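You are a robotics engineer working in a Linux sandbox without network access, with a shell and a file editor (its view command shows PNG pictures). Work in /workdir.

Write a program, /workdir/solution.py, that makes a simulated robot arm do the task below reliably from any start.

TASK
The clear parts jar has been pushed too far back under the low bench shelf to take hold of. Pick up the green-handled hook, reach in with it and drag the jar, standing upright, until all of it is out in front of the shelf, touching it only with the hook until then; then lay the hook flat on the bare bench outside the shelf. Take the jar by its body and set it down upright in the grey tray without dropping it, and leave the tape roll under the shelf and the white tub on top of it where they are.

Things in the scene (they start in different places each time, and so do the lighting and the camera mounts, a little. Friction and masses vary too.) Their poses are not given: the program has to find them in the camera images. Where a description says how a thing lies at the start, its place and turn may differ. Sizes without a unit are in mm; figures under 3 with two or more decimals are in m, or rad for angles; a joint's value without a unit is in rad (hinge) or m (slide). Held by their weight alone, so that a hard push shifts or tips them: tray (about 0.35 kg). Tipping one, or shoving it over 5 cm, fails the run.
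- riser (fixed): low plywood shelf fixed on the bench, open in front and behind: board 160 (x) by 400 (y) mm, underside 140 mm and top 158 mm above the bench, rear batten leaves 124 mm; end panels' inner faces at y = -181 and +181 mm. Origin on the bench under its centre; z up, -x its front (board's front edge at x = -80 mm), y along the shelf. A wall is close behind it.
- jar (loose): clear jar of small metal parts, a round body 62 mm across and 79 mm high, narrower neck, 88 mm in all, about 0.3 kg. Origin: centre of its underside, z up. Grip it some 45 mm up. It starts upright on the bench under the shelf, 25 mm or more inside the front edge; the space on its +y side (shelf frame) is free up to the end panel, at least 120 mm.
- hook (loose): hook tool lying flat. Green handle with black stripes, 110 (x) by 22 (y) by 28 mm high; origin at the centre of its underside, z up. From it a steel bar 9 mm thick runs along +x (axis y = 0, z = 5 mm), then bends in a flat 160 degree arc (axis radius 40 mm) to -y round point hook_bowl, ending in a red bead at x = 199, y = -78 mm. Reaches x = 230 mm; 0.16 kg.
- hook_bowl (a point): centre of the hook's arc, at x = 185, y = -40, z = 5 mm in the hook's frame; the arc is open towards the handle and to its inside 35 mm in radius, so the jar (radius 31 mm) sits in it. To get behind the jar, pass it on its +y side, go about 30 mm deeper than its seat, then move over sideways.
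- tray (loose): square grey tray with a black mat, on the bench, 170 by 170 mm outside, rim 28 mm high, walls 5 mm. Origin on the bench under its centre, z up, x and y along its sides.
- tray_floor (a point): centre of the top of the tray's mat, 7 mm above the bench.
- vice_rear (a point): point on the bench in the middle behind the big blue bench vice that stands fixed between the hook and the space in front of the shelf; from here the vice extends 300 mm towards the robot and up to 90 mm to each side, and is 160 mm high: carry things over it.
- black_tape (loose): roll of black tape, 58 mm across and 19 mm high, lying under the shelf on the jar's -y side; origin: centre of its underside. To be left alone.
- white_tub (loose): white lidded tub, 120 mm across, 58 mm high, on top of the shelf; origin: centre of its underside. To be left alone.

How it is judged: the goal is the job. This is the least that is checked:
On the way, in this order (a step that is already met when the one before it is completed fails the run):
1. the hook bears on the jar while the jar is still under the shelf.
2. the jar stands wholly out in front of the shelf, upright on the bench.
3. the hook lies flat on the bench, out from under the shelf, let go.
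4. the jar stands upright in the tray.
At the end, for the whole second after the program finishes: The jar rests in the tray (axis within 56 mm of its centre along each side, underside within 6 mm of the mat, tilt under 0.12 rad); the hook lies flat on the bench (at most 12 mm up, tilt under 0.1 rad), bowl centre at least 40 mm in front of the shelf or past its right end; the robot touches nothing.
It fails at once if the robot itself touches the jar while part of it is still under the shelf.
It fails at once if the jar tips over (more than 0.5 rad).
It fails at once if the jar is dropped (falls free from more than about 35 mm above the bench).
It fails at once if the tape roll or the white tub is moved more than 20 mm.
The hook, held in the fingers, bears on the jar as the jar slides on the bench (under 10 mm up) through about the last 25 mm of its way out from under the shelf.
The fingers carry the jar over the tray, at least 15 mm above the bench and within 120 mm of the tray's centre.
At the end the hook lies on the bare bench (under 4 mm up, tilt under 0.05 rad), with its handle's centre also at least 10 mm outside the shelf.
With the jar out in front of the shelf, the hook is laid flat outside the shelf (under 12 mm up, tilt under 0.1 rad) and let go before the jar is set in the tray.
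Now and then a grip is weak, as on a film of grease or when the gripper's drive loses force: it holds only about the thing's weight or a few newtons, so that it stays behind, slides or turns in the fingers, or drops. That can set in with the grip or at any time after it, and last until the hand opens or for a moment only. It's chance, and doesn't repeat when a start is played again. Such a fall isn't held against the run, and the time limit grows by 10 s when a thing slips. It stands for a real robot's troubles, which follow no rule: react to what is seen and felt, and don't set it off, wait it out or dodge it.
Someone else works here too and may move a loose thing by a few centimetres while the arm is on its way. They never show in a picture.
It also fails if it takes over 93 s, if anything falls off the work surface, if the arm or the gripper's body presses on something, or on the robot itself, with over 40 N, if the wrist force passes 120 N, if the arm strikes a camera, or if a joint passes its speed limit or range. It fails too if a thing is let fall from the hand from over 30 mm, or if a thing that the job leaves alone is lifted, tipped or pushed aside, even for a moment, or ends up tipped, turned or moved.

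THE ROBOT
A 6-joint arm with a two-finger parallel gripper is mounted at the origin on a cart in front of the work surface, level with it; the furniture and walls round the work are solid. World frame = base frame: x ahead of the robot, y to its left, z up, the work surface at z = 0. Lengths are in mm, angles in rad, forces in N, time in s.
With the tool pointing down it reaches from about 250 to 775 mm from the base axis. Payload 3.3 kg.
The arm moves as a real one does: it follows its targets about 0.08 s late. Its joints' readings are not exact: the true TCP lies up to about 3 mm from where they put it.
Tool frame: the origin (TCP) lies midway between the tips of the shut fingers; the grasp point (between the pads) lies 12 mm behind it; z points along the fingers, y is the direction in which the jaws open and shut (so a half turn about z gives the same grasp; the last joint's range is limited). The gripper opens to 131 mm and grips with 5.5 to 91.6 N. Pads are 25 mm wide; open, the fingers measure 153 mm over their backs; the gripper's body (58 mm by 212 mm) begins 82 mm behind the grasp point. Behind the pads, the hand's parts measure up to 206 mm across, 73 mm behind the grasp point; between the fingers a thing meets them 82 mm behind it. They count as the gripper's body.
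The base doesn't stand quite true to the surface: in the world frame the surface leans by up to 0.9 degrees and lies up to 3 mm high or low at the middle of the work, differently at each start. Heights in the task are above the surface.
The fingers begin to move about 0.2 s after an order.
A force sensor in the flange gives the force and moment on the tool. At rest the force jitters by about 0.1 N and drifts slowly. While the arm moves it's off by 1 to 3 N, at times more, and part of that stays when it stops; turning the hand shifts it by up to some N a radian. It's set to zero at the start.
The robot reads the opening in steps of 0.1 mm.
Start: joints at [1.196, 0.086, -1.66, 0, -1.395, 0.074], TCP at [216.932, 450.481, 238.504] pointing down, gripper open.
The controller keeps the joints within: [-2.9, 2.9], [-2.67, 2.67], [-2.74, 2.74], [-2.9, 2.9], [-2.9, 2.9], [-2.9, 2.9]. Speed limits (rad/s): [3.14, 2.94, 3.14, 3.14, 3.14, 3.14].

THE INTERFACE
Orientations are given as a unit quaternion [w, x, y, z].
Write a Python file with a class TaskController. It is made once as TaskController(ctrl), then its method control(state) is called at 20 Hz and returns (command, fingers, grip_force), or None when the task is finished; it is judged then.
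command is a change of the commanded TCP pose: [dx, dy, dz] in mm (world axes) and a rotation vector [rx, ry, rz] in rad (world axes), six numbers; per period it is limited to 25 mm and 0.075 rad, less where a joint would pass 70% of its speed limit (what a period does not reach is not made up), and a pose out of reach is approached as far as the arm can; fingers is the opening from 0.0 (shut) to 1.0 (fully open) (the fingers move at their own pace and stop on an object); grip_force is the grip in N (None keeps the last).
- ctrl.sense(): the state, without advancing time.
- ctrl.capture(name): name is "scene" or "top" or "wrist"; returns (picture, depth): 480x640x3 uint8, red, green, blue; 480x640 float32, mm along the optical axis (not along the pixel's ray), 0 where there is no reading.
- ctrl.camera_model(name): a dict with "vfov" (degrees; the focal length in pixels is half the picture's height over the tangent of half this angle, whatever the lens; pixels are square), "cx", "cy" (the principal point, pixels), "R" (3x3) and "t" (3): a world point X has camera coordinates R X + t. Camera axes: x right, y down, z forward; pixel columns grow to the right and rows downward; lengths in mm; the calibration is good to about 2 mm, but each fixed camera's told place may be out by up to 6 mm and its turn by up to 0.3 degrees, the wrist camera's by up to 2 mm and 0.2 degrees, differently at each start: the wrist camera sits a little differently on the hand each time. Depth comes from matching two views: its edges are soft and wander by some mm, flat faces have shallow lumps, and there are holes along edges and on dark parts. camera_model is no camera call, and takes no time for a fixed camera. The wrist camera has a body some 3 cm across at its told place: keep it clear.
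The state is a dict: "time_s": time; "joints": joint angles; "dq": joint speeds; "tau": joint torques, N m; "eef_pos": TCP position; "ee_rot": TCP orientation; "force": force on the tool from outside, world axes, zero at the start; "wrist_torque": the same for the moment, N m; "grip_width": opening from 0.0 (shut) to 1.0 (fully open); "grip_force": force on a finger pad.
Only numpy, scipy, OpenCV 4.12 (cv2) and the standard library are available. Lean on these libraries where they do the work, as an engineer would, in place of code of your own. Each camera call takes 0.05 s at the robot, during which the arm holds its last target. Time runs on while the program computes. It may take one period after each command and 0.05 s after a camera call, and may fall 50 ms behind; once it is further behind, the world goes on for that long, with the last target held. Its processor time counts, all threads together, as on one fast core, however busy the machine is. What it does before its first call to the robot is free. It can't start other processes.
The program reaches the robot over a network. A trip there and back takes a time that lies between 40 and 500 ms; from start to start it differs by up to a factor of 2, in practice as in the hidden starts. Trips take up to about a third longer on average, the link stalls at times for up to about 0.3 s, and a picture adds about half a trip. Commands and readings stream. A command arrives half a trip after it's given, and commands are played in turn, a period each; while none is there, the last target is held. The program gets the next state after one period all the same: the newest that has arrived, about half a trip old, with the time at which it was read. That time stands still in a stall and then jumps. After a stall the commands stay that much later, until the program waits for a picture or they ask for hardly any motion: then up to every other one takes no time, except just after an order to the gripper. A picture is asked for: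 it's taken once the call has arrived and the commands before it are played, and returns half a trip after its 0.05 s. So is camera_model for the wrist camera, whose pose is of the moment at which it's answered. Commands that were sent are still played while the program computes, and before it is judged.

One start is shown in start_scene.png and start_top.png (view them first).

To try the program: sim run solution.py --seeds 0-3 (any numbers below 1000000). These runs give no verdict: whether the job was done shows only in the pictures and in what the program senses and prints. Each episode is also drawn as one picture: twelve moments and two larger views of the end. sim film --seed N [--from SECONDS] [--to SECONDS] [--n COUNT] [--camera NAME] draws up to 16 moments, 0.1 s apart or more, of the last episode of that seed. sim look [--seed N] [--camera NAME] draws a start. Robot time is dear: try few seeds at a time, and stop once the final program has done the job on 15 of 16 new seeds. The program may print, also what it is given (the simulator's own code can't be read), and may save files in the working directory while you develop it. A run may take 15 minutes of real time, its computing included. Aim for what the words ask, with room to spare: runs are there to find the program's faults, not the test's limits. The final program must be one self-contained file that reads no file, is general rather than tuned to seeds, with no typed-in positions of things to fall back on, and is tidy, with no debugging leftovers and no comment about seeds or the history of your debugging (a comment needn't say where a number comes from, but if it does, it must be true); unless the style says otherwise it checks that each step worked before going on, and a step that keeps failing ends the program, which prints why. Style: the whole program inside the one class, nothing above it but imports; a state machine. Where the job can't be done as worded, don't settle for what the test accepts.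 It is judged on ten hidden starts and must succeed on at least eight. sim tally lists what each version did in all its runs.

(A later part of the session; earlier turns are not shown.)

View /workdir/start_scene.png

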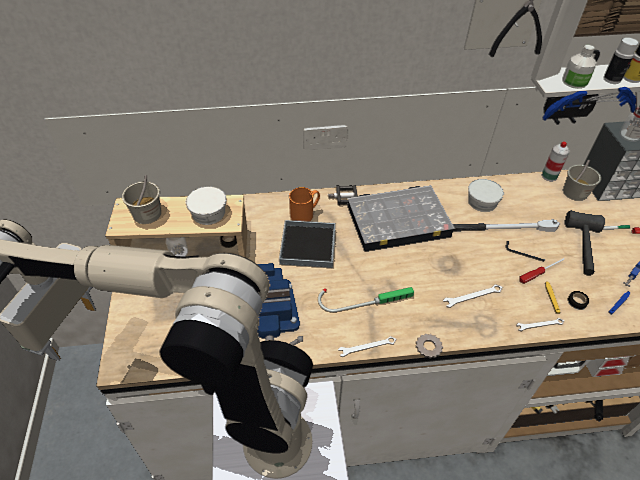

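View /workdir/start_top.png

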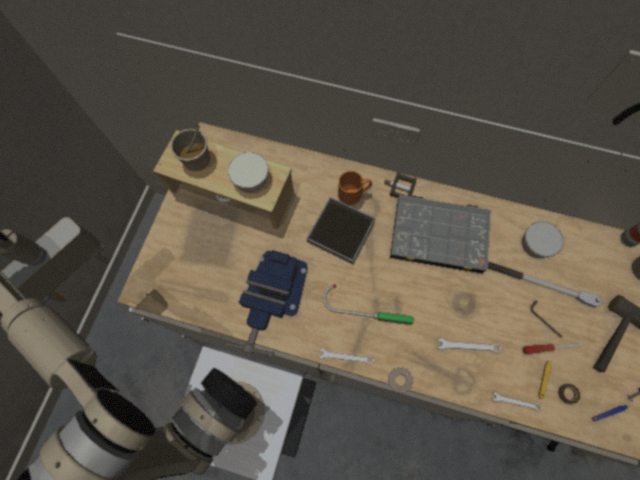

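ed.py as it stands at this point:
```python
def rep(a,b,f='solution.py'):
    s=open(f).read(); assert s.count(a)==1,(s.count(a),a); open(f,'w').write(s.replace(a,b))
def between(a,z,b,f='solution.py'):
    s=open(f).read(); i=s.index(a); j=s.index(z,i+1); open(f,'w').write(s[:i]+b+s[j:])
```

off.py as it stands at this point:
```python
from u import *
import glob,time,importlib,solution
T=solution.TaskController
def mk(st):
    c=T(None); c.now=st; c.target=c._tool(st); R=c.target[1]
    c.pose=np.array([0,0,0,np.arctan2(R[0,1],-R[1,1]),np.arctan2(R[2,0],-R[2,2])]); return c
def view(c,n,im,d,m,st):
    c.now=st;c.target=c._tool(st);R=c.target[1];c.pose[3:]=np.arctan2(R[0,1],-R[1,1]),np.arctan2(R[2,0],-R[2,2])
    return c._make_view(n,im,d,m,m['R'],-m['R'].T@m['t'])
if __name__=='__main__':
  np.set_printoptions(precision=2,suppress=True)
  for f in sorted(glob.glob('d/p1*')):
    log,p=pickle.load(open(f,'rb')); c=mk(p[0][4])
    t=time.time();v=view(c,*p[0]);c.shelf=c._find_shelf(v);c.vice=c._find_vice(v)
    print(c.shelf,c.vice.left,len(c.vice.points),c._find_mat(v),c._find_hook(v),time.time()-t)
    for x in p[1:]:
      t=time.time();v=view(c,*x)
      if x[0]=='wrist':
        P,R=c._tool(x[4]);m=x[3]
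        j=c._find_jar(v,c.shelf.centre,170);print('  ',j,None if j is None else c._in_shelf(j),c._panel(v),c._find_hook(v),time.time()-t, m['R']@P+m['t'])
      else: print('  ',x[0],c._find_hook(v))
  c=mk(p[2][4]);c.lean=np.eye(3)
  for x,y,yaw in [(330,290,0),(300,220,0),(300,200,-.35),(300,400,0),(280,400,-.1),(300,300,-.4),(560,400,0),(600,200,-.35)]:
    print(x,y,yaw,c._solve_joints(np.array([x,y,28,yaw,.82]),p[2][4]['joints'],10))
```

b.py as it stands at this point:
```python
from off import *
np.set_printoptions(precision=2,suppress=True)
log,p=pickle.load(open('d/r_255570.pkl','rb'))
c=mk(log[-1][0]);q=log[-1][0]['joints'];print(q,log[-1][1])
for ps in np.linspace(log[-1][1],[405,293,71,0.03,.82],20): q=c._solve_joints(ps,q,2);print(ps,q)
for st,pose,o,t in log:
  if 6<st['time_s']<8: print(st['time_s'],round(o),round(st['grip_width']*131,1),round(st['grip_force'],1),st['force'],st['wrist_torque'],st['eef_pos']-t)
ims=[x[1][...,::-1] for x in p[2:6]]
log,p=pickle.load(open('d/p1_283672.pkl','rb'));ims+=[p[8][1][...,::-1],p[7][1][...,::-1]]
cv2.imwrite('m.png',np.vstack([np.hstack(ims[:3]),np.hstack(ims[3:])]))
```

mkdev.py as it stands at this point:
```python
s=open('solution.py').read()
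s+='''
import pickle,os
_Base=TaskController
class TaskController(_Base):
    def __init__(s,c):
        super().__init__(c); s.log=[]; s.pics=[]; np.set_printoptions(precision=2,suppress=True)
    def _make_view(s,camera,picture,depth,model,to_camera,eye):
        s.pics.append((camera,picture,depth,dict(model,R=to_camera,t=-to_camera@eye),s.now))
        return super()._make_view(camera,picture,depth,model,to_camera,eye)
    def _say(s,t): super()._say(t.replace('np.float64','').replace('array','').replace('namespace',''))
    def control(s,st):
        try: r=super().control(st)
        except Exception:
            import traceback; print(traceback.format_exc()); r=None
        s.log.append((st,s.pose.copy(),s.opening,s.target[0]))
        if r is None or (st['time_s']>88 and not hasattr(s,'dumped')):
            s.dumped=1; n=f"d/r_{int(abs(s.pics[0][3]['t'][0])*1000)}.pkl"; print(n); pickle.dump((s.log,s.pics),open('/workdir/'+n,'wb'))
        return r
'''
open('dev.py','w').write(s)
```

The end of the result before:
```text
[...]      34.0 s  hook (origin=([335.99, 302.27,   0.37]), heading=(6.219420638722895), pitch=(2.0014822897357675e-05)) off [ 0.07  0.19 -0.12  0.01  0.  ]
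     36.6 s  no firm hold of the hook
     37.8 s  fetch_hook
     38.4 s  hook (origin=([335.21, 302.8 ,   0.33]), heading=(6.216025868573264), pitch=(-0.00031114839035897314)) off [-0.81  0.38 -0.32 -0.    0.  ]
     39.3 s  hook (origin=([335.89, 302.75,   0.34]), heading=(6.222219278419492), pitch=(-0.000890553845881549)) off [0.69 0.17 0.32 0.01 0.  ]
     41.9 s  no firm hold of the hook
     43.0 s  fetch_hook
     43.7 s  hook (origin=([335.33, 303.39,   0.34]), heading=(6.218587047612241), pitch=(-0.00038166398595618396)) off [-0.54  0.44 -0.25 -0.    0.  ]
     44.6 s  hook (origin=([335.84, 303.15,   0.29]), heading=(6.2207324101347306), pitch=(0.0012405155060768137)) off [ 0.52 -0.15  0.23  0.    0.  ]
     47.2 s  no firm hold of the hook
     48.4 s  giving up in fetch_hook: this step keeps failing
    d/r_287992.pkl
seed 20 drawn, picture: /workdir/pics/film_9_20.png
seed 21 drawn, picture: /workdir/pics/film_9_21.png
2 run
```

```bash
cd /workdir; ls -la d; python3 - <<'E'
from ed import *
between("            s.dumped=1;","        return r","""            s.dumped=1; n=f"d/r_{int(abs(s.pics[0][3]['t'][0])*1000)}"; print(n); pickle.dump((s.log,[]),open('/workdir/'+n+'.pkl','wb'))
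            os.system if 0 else None
            os.makedirs('/workdir/'+n,exist_ok=True)
            for f in os.listdir('/workdir/'+n): os.remove('/workdir/'+n+'/'+f)
            for i,p in enumerate(s.pics): pickle.dump(p,open(f'/workdir/{n}/{i:03}.pkl','wb'))
""",'mkdev.py')
rep("class TaskController(_Base):\n","class TaskController(_Base):\n    MAX_VISITS=2\n",'mkdev.py')
E
cat >> u.py <<'E'
import glob
def load(n):
    log,p=pickle.load(open(f'd/r_{n}.pkl','rb'))
    return log,p or [pickle.load(open(f,'rb')) for f in sorted(glob.glob(f'd/r_{n}/*'))]
def sheet(p,idx,cols=4,z=False):
    ims=[]
    for i in idx:
        I=p[i][1][...,::-1].copy(); cv2.putText(I,f"{i} t={p[i][4]['time_s']:.1f}",(5,470),0,1,(255,255,255),2); ims.append(I)
        if z: ims.append(zimg(p[i][2],p[i][3],(-10,160)))
    while len(ims)%cols: ims.append(ims[0]*0)
    M=np.vstack([np.hstack(ims[k:k+cols]) for k in range(0,len(ims),cols)])
    cv2.imwrite('m.png',cv2.resize(M,None,fx=min(1,1920/M.shape[1]),fy=min(1,1920/M.shape[1]),interpolation=cv2.INTER_AREA))
E
cat > b.py <<'E'
from off import *
np.set_printoptions(precision=2,suppress=True)
log,p=load(287992)
sheet(p,range(3,19))
for st,pose,o,t in log[::2]:
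  if 34<st['time_s']<37 or 4.5<st['time_s']<13: print(st['time_s'],round(o),round(st['grip_width']*131,1),round(st['grip_force'],1),st['force'],st['wrist_torque'],pose)
print(sorted([(np.linalg.norm(l[0]['force']).round(),l[0]['time_s']) for l in log])[-10:])
E
python3 b.py
```

View /workdir/m.png

```text
total 198728
drwxr-xr-x 2 agent agent     4096 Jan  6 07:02 .
drwxr-xr-x 4 agent agent     4096 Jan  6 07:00 ..
-rw-r--r-- 1 agent agent  6452905 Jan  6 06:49 p0_0.pkl
-rw-r--r-- 1 agent agent  6452905 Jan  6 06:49 p0_1.pkl
-rw-r--r-- 1 agent agent 21604764 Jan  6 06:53 p1_255570.pkl
-rw-r--r-- 1 agent agent 21604764 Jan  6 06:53 p1_283672.pkl
-rw-r--r-- 1 agent agent 21604764 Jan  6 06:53 p1_287992.pkl
-rw-r--r-- 1 agent agent 67108864 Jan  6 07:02 r_255570.pkl
-rw-r--r-- 1 agent agent 58647322 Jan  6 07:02 r_287992.pkl
4.6 70 70.0 0.0 [-0.94 -0.79  1.84] [ 0.01 -0.1   0.01] [ 432.69 -337.92   20.99   -1.82    0.  ]
4.7 70 70.0 0.0 [-2.14 -0.33 -0.71] [ 0.04 -0.06  0.  ] [ 432.66 -338.01   16.24   -1.82    0.  ]
4.8 70 70.0 0.0 [-0.49 -2.21 -0.52] [ 0.05 -0.04 -0.  ] [ 432.66 -338.02   16.     -1.82    0.  ]
4.9 36 70.0 0.0 [-1.35 -0.41 -0.68] [ 0.05 -0.04  0.01] [ 432.66 -338.02   16.     -1.82    0.  ]
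5.0 36 70.0 0.0 [-0.96 -0.85  0.51] [ 0.03 -0.06  0.01] [ 432.66 -338.02   16.     -1.82    0.  ]
5.1083 30 70.0 0.0 [-1.09 -0.72  0.15] [ 0.04 -0.07  0.02] [ 432.66 -338.02   16.     -1.82    0.  ]
5.2 24 66.2 0.0 [-1.12 -0.97  0.41] [ 0.03 -0.08  0.  ] [ 432.66 -338.02   16.     -1.82    0.  ]
5.3083 18 44.8 0.0 [-1.1  -0.76  0.34] [ 0.04 -0.07  0.  ] [ 432.66 -338.02   16.     -1.82    0.  ]
5.4083 12 32.6 0.0 [-1.3  -0.62  0.42] [ 0.05 -0.07  0.01] [ 432.66 -338.02   16.     -1.82    0.  ]
5.5 0 26.2 0.0 [-1.36 -0.58  0.13] [ 0.04 -0.06  0.02] [ 432.66 -338.02   16.     -1.82    0.  ]
5.6083 0 21.6 79.9 [-1.13 -0.5  -1.25] [ 0.02 -0.06  0.  ] [ 432.66 -338.02   16.83   -1.82    0.  ]
5.7 0 21.6 79.9 [-1.44 -0.62 -1.39] [ 0.02 -0.04  0.  ] [ 432.66 -338.02   25.     -1.82    0.  ]
5.8 0 21.6 79.9 [-0.04 -1.57 -2.66] [ 0.06 -0.11 -0.02] [ 432.66 -338.02   37.     -1.82    0.  ]
5.9 0 21.6 79.9 [-1.89 -1.52 -3.55] [ 0.07  0.   -0.01] [ 432.66 -338.02   45.17   -1.82    0.  ]
6.0083 0 21.6 79.9 [-1.62 -1.23 -0.94] [ 0.01 -0.05 -0.01] [ 432.66 -338.02   46.     -1.82    0.  ]
6.1 0 21.6 79.9 [-1.22 -0.69  0.94] [ 0.01 -0.08  0.  ] [ 432.66 -338.02   46.     -1.82    0.  ]
6.2 0 21.6 79.9 [-1.65 -1.   -1.23] [ 0.05 -0.06  0.  ] [ 432.66 -338.02   46.3    -1.82    0.  ]
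6.4417 0 21.6 79.9 [-1.58 -1.23 -1.47] [ 0.03 -0.07  0.  ] [ 432.66 -338.02   51.37   -1.82    0.  ]
6.5417 0 21.6 79.9 [-0.36 -1.63 -1.58] [ 0.01 -0.1  -0.  ] [ 432.66 -338.02   67.87   -1.82    0.  ]
6.6333 0 21.6 79.9 [-1.4  -0.57 -5.41] [ 0.04 -0.01 -0.01] [ 432.66 -338.02   95.8    -1.82    0.  ]
6.7417 0 21.6 79.9 [-2.32 -1.14 -3.51] [ 0.04 -0.05  0.  ] [ 432.66 -338.02  128.49   -1.82    0.  ]
6.8333 0 21.6 79.9 [-1.15 -1.15 -3.35] [-0.02 -0.09  0.02] [ 432.61 -337.78  161.25   -1.82    0.  ]
6.9417 0 21.6 79.9 [-1.59 -0.31 -2.63] [ 0.03 -0.07  0.01] [ 431.8  -333.59  189.98   -1.8     0.  ]
7.0417 0 21.6 79.9 [ 0.17 -0.77 -1.39] [-0.07 -0.06 -0.01] [ 428.94 -318.9   208.01   -1.76    0.  ]
7.1333 0 21.6 79.9 [-0.97 -2.54 -1.21] [-0.17 -0.08 -0.01] [ 423.85 -292.71  214.33   -1.69    0.  ]
7.2333 0 21.6 79.9 [ 0.64 -2.8   0.84] [-0.2  -0.12 -0.02] [ 417.68 -260.97  215.     -1.61    0.  ]
7.3333 0 21.6 79.9 [ 0.96 -4.17 -1.02] [-0.07 -0.12 -0.01] [ 411.39 -228.58  215.     -1.52    0.  ]
7.3917 0 21.6 79.9 [ 0.9  -2.89 -1.05] [ 0.02 -0.04 -0.01] [ 405.09 -196.18  215.     -1.43    0.  ]
7.5417 0 21.6 79.9 [-2.22  3.33 -1.62] [ 0.53  0.09 -0.02] [ 398.84 -163.78  215.     -1.34    0.  ]
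7.6417 0 21.6 79.9 [ 0.77 -4.29 -0.31] [-0.29 -0.22 -0.  ] [ 393.26 -131.3   215.     -1.25    0.  ]
7.7333 0 21.6 79.9 [ 0.14 -1.13 -2.53] [ 0.02 -0.06  0.01] [389.29 -98.63 215.    -1.16   0.  ]
7.825 0 21.6 79.9 [-1.82 -1.65 -1.94] [ 0.03 -0.    0.01] [386.96 -65.75 215.    -1.07   0.  ]
7.9417 0 21.6 79.9 [-0.34 -0.35 -0.71] [ 0.03 -0.02  0.  ] [385.32 -32.8  215.    -0.98   0.  ]
8.0417 0 21.6 79.9 [-1.92 -2.35 -1.98] [ 0.04 -0.02  0.02] [383.73   0.16 215.    -0.89   0.  ]
8.1333 0 21.6 79.9 [-1.17 -0.16 -1.39] [ 0.04 -0.03  0.02] [382.14  33.12 215.    -0.8    0.  ]
8.2333 0 21.6 79.9 [ 1.64 -1.85 -1.83] [ 0.05 -0.03  0.02] [380.55  66.09 215.    -0.71   0.  ]
8.3333 0 21.6 79.9 [ 0.36 -2.72 -2.71] [ 0.03 -0.04  0.03] [378.96  99.05 215.    -0.62   0.  ]
8.4333 0 21.6 79.9 [ 0.76 -2.97 -1.64] [ 0.07 -0.08  0.01] [377.37 132.01 215.    -0.53   0.  ]
8.5333 0 21.6 79.9 [-1.   -1.57  0.21] [ 0.04 -0.    0.02] [375.78 164.97 215.    -0.44   0.  ]
8.6333 0 21.6 79.9 [-0.09 -1.74 -3.39] [ 0.05 -0.03  0.02] [374.19 197.93 215.    -0.35   0.  ]
8.7417 0 21.6 79.9 [-0.52 -1.97 -3.03] [ 0.05 -0.02  0.03] [372.6  230.89 215.    -0.26   0.  ]
8.8417 0 21.6 79.9 [-0.52 -1.97 -2.13] [ 0.05 -0.03  0.02] [371.08 262.34 215.    -0.17   0.  ]
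8.9417 0 21.6 79.9 [ 0.59 -2.12 -1.52] [ 0.05 -0.03  0.02] [369.94 285.98 215.    -0.11   0.  ]
9.0417 0 21.6 79.9 [ 0.19 -1.9  -1.39] [ 0.1  -0.01  0.02] [369.4  297.26 215.    -0.08   0.  ]
9.1417 0 21.6 79.9 [-0.01  2.59 -0.93] [ 0.19 -0.02  0.03] [369.29 299.59 215.    -0.07   0.  ]
9.2333 0 21.6 79.9 [ 0.28  2.51 -1.76] [0.25 0.01 0.04] [369.28 299.64 215.    -0.07   0.  ]
9.3333 0 21.6 79.9 [ 0.19  0.18 -0.99] [ 0.17 -0.03  0.04] [369.28 299.64 215.    -0.07   0.  ]
9.4333 0 21.6 79.9 [ 0.32 -1.28 -0.91] [ 0.04 -0.01  0.03] [368.94 298.87 218.65  -0.07   0.  ]
9.7 0 21.6 79.9 [ 0.4  -1.17 -1.46] [ 0.01 -0.01  0.03] [369.06 299.14 217.37  -0.07   0.  ]
9.8 0 21.6 79.9 [-0.38 -0.72 -1.2 ] [ 0.06 -0.04  0.04] [369.23 299.51 215.61  -0.07   0.  ]
9.8333 0 21.6 79.9 [ 0.17 -1.01 -1.39] [ 0.05 -0.04  0.04] [369.28 299.64 215.    -0.07   0.  ]
9.8333 0 21.6 79.9 [ 0.17 -1.01 -1.39] [ 0.05 -0.04  0.04] [369.28 299.64 212.99  -0.07   0.  ]
9.9833 0 21.6 79.9 [ 0.8  -0.81 -1.81] [ 0.04 -0.04  0.03] [369.28 299.64 202.    -0.07   0.  ]
10.1917 0 21.6 79.9 [ 0.55 -1.66 -0.86] [0.02 0.   0.01] [369.28 299.64 179.64  -0.07   0.  ]
10.3 0 21.6 79.9 [ 0.75 -0.57 -0.36] [ 0.03 -0.01  0.02] [369.28 299.64 152.    -0.07   0.  ]
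10.3917 0 21.6 79.9 [ 0.17 -0.64  1.14] [ 0.05 -0.02  0.02] [369.28 299.64 124.    -0.07   0.  ]
10.5 0 21.6 79.9 [-0.6  -2.3  -0.33] [ 0.04 -0.02  0.04] [369.28 299.64  96.    -0.07   0.  ]
10.575 0 21.6 79.9 [ 0.85  0.15 -1.44] [ 0.05 -0.01  0.03] [369.28 299.64  69.31  -0.07   0.  ]
10.7 0 21.6 79.9 [ 0.12 -1.29 -0.12] [0.04 0.02 0.02] [369.28 299.64  50.    -0.07   0.  ]
10.8 0 21.6 79.9 [-0.01 -0.63  0.35] [ 0.05 -0.01  0.01] [369.28 299.64  42.07  -0.07   0.  ]
10.9 0 21.6 79.9 [ 0.61 -0.44 -1.65] [ 0.06 -0.01  0.03] [369.28 299.64  41.    -0.07   0.  ]
11.0 0 21.6 80.0 [-1.69 -0.61 -3.58] [ 0.04 -0.01  0.01] [369.28 299.64  38.77  -0.07   0.  ]
11.1 0 21.6 79.9 [ 0.12 -1.33 -2.89] [0.04 0.   0.04] [369.28 299.64  32.25  -0.07   0.  ]
11.1917 0 21.6 79.9 [ 0.58 -0.58 -0.72] [ 0.09 -0.06  0.03] [369.28 299.64  25.25  -0.07   0.  ]
11.3 0 21.6 79.9 [ 0.3  -1.33 -1.44] [0.   0.02 0.01] [369.28 299.64  18.98  -0.07   0.  ]
11.4 0 21.6 79.9 [ 0.35 -0.35 -0.26] [ 0.08 -0.06  0.01] [369.28 299.64  17.    -0.07   0.  ]
11.5 70 21.6 79.9 [-1.1  -0.36 -1.89] [ 0.04 -0.01  0.03] [369.28 299.64  17.    -0.07   0.  ]
11.6 70 21.6 80.0 [-0.34  0.28 -1.06] [0.04 0.   0.02] [369.28 299.64  17.    -0.07   0.  ]
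11.7 70 21.6 79.9 [ 0.45 -0.95 -2.24] [0.03 0.   0.02] [369.28 299.64  17.    -0.07   0.  ]
11.8 70 21.6 80.0 [-1.68 -1.46 13.74] [-0.06  0.39  0.02] [369.28 299.64  17.    -0.07   0.  ]
11.9 70 25.4 0.0 [-0.16 -1.01 -0.58] [0.03 0.   0.02] [369.28 299.64  17.    -0.07   0.  ]
11.975 70 39.6 0.0 [-0.01 -0.89 -0.1 ] [0.03 0.01 0.02] [369.28 299.64  17.    -0.07   0.  ]
12.0917 70 64.2 0.0 [ 0.31 -0.85  0.49] [ 0.05 -0.02  0.03] [369.28 299.64  17.46  -0.07   0.  ]
12.1917 70 69.3 0.0 [ 0.15 -0.67  0.19] [ 0.04 -0.01  0.02] [369.28 299.64  24.17  -0.07   0.  ]
12.2917 70 70.0 0.0 [ 0.41 -0.71  0.21] [ 0.04 -0.    0.  ] [369.28 299.64  41.03  -0.07   0.  ]
12.3917 70 70.0 0.0 [ 0.42 -0.72 -0.  ] [ 0.03 -0.02  0.03] [369.28 299.64  56.08  -0.07   0.  ]
12.4917 70 70.0 0.0 [ 0.64 -0.24 -1.55] [ 0.1  -0.08  0.01] [369.28 299.64  60.76  -0.07   0.  ]
12.5833 70 70.0 0.0 [-0.3  -1.63 -1.05] [-0.02  0.03  0.03] [369.28 299.64  61.37  -0.07   0.  ]
12.6917 70 70.0 0.0 [-0.75  0.16  0.61] [ 0.02 -0.02  0.02] [369.28 299.64  64.75  -0.07   0.02]
12.7917 70 70.0 0.0 [0.45 0.1  1.54] [ 0.05 -0.03  0.02] [369.28 299.64  69.38  -0.07   0.09]
12.9 70 70.0 0.0 [ 0.08 -1.21 -0.23] [ 0.02 -0.02  0.05] [369.28 299.64  71.    -0.07   0.21]
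12.9917 70 70.0 0.0 [ 0.59 -1.23 -0.58] [ 0.03 -0.06  0.02] [369.28 299.64  71.    -0.07   0.32]
34.0583 70 70.0 0.0 [-0.13 -0.79  0.38] [ 0.04 -0.    0.02] [369.86 299.93  47.61  -0.08   0.  ]
34.175 70 70.0 0.0 [ 0.21 -0.6   0.97] [0.02 0.02 0.03] [369.88 299.98  37.37  -0.07   0.  ]
34.2667 70 70.0 0.0 [ 0.23 -1.54  0.57] [ 0.06 -0.04  0.04] [369.9  300.05  26.37  -0.07   0.  ]
34.3667 70 70.0 0.0 [ 0.89 -1.66  0.01] [ 0.06 -0.03  0.03] [369.91 300.09  17.82  -0.06   0.  ]
34.4667 70 70.0 0.0 [ 0.65 -1.74  0.01] [0.04 0.   0.02] [369.92 300.1   16.    -0.06   0.  ]
34.5667 70 70.0 0.0 [ 0.12 -1.91 -0.74] [0.03 0.01 0.04] [369.92 300.1   16.    -0.06   0.  ]
34.675 36 70.0 0.0 [ 0.54 -1.04  0.16] [0.03 0.01 0.01] [369.92 300.1   16.    -0.06   0.  ]
34.775 33 70.0 0.0 [ 0.45 -1.07  0.59] [0.06 0.01 0.01] [369.92 300.1   16.    -0.06   0.  ]
34.8667 27 70.0 0.0 [ 0.16 -0.72  0.25] [ 0.06 -0.01  0.03] [369.92 300.1   16.    -0.06   0.  ]
34.975 21 55.6 0.0 [ 0.1  -0.96  0.73] [ 0.04 -0.01  0.02] [369.92 300.1   16.    -0.06   0.  ]
35.075 15 37.2 0.0 [ 0.21 -1.19  0.32] [ 0.04 -0.01  0.02] [369.92 300.1   16.    -0.06   0.  ]
35.1667 0 29.4 0.0 [ 0.2  -1.22  0.44] [ 0.04 -0.02  0.03] [369.92 300.1   16.    -0.06   0.  ]
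35.275 0 22.8 0.1 [ 0.37 -1.06 -0.14] [ 0.03 -0.01  0.03] [369.92 300.1   16.    -0.06   0.  ]
35.375 0 21.6 80.0 [ 0.31 -1.14 -1.25] [ 0.04 -0.01  0.02] [369.92 300.1   19.83  -0.06   0.  ]
35.4667 0 21.6 80.0 [-0.07 -1.71 -1.76] [0.02 0.   0.04] [369.92 300.1   31.    -0.06   0.  ]
35.5667 0 21.6 80.0 [ 0.83 -0.09 -2.78] [ 0.07 -0.04  0.03] [369.92 300.1   42.17  -0.06   0.  ]
35.6667 0 21.6 80.0 [ 0.28 -1.36 -2.25] [-0.02 -0.01  0.02] [369.92 300.1   46.    -0.06   0.  ]
35.7667 0 21.6 80.0 [ 0.37 -0.41 -0.37] [ 0.03 -0.05  0.03] [369.92 300.1   46.    -0.06   0.  ]
35.875 0 21.6 80.0 [ 0.57 -0.91 -1.74] [ 0.05 -0.04  0.03] [369.92 300.1   46.    -0.06   0.  ]
36.1 0 21.6 80.0 [ 0.21 -1.13 -1.53] [ 0.03 -0.02  0.01] [369.9  300.1   43.41  -0.06   0.  ]
36.1917 0 21.6 80.0 [ 0.6  -0.75 -0.65] [ 0.04 -0.01  0.01] [369.9  300.1   35.96  -0.06   0.  ]
36.3 0 21.6 80.0 [-0.16 -1.41  0.75] [0.03 0.02 0.02] [369.91 300.1   27.96  -0.06   0.  ]
36.3917 0 21.6 80.0 [ 0.22 -0.43 -0.65] [ 0.08 -0.04  0.02] [369.91 300.1   20.38  -0.06   0.  ]
36.5 0 21.6 80.0 [-0.36 -1.05 -1.06] [ 0.04 -0.01  0.01] [369.92 300.1   17.13  -0.06   0.  ]
36.5917 70 21.6 80.0 [-0.16 -0.81 -1.73] [ 0.05 -0.01  0.02] [369.92 300.1   17.    -0.06   0.  ]
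36.7 70 21.6 80.0 [-0.04 -1.15 -1.46] [0.05 0.   0.03] [369.92 300.1   17.    -0.06   0.  ]
36.8 70 21.6 80.0 [ 0.09 -1.09 -0.86] [ 0.07 -0.01  0.02] [369.92 300.1   17.    -0.06   0.  ]
36.8917 70 25.4 0.0 [ 0.1  -1.07  0.7 ] [ 0.06 -0.01  0.03] [369.92 300.1   17.    -0.06   0.  ]
[(np.float64(5.0), 7.5833), (np.float64(6.0), 0.9167), (np.float64(6.0), 6.6333), (np.float64(14.0), 11.75), (np.float64(14.0), 11.8), (np.float64(14.0), 11.8417), (np.float64(17.0), 27.8833), (np.float64(22.0), 27.9417), (np.float64(22.0), 27.9917), (np.float64(22.0), 28.0417)]
```

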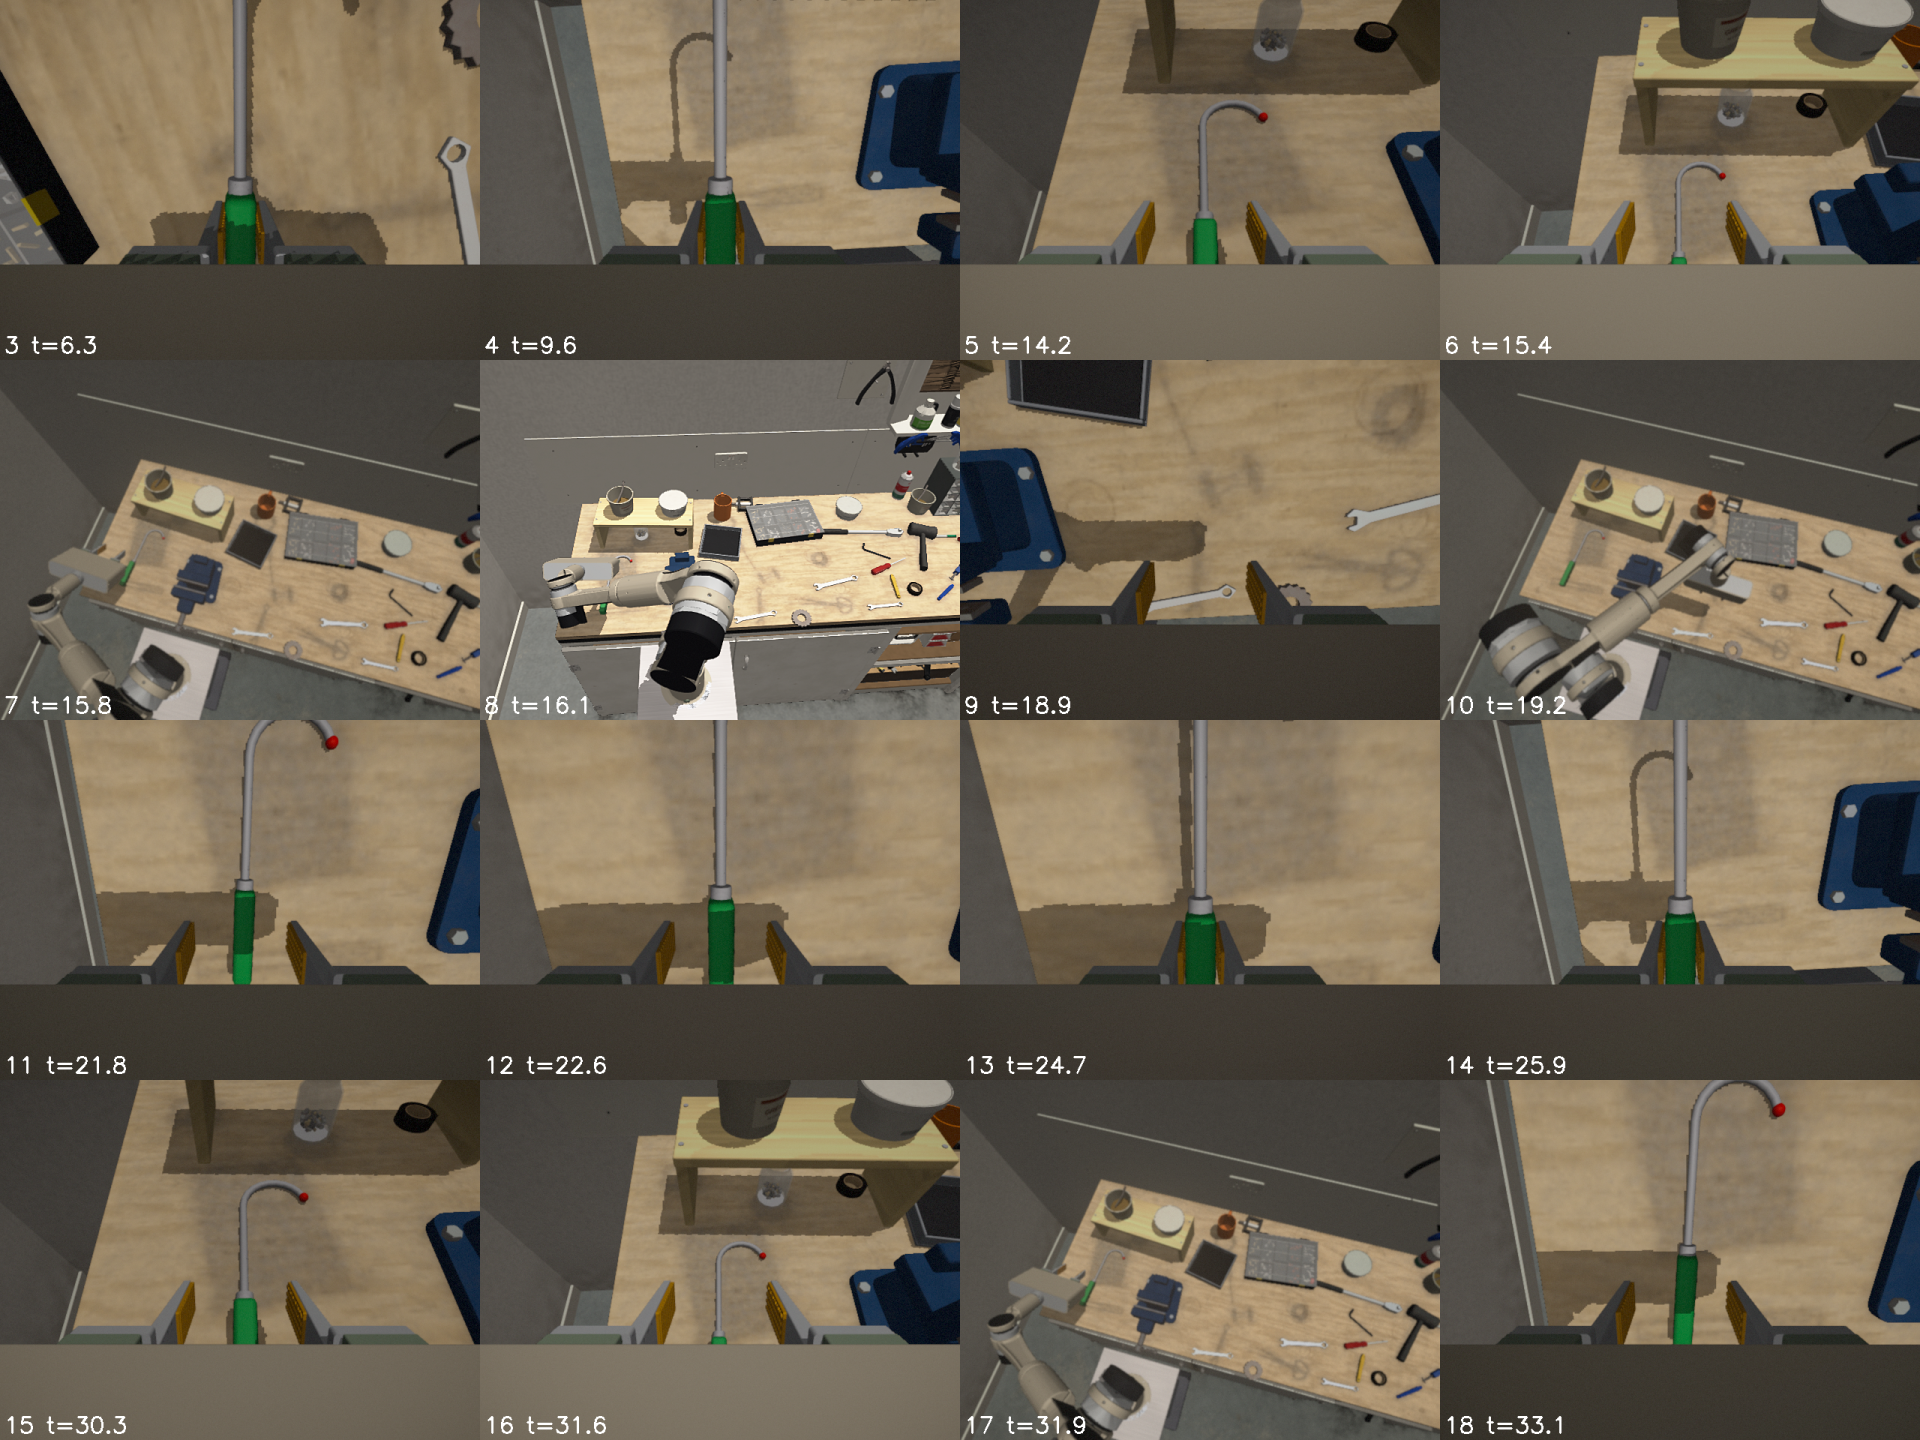

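```bash
cd /workdir; rm d/r_255570.pkl; cat > b.py <<'E'
from off import *
np.set_printoptions(precision=1,suppress=True,linewidth=200)
log,p=load(287992)
c=mk(p[0][4]);c.shelf=c._find_shelf(view(c,*p[0]))
for i in (1,2,3,4,5,12,13,14):
    v=view(c,*p[i]); q=v.points[v.valid]; l=np.c_[c._turn(-c.pose[3],q[:,:2]-c.pose[:2]),q[:,2]-c.pose[2]]
    o=[]
    for x in list(range(-30,30,5))+list(range(30,140,12)):
        k=(abs(l[:,0]-x)<2)&(abs(l[:,1]-2)<3)&(l[:,2]<40)
        o.append(np.median(l[k,2]) if k.any() else np.nan)
    print(i,c.pose,np.round(p[i][4]['eef_pos'][2]),'\n',np.array(o))
sheet(p,[3,4,5],cols=2,z=True)
E
python3 b.py
```

```text
1 [ 438.7 -331.8  100.    -1.8    0. ] 93.0 
 [ -72.1  -72.5  -72.2  -72.3  -72.2  -72.3  -72.4  -72.1  -72.7  -72.2  -72.2  -72.5  -82.8  -99.5  -99.7  -99.7  -99.8  -99.6  -99.2  -99.4  -99.6 -100. ]
2 [ 432.1 -336.5   49.4   -1.8    0. ] 43.0 
 [-21.3 -21.3 -21.5 -21.4 -21.4 -21.3 -21.4 -21.5 -21.3 -21.5 -22.8 -31.5 -31.2 -40.7 -40.3 -40.7 -40.6 -40.4 -40.7 -40.5 -40.2 -40.6]
3 [ 433.7 -339.2   49.    -1.8    0. ] 42.0 
 [ nan 12.5 12.7 12.7 12.6 12.4 12.5 12.8 12.7 12.6  9.7  2.5  2.  -6.1 -6.  -6.1 -6.4 -6.1 -5.8 -5.9 -6.  -5.9]
4 [369.2 297.9 219.   -0.1  -0. ] 208.0 
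 [ nan 12.6 12.7 12.5 12.7 12.6 12.5 12.7 12.7 12.5  9.8  2.7  2.1 -6.2 -6.2 -6.2 -6.4 -6.1 -6.2 -6.2 -6.2 -6.1]
5 [369.6 301.9  72.4  -0.1   0.8] 65.0 
 [  nan   nan -44.5 -44.6 -44.7 -44.6 -44.8 -44.4 -44.7 -44.7 -45.6 -55.  -56.4 -70.9 -72.  -71.6 -71.5 -67.7 -69.4 -70.9 -71.7 -71.2]
12 [368.2 300.1  49.9  -0.1  -0. ] 40.0 
 [-21.8 -21.9 -22.  -21.7 -21.9 -21.9 -22.  -21.8 -21.8 -21.8 -23.1 -32.  -31.9 -41.1 -41.1 -41.1 -41.5 -41.1 -41.1 -41.2 -40.8 -41.2]
13 [370.5 301.3  48.8  -0.1  -0. ] 38.0 
 [ nan 12.3 12.3 12.4 12.4 12.4 12.5 12.6 12.6 12.5 10.7  2.5  2.5 -6.2 -6.4 -6.1 -6.2 -6.2 -6.  -5.9 -5.8 -5.8]
14 [369.  299.9 215.3  -0.1  -0. ] 204.0 
 [ nan 12.3 12.5 12.5 12.6 12.6 12.3 12.5 12.5 12.3 10.8  2.3  2.4 -6.3 -6.4 -6.3 -6.5 -6.3 -6.4 -6.3 -6.5 -6.3]
```

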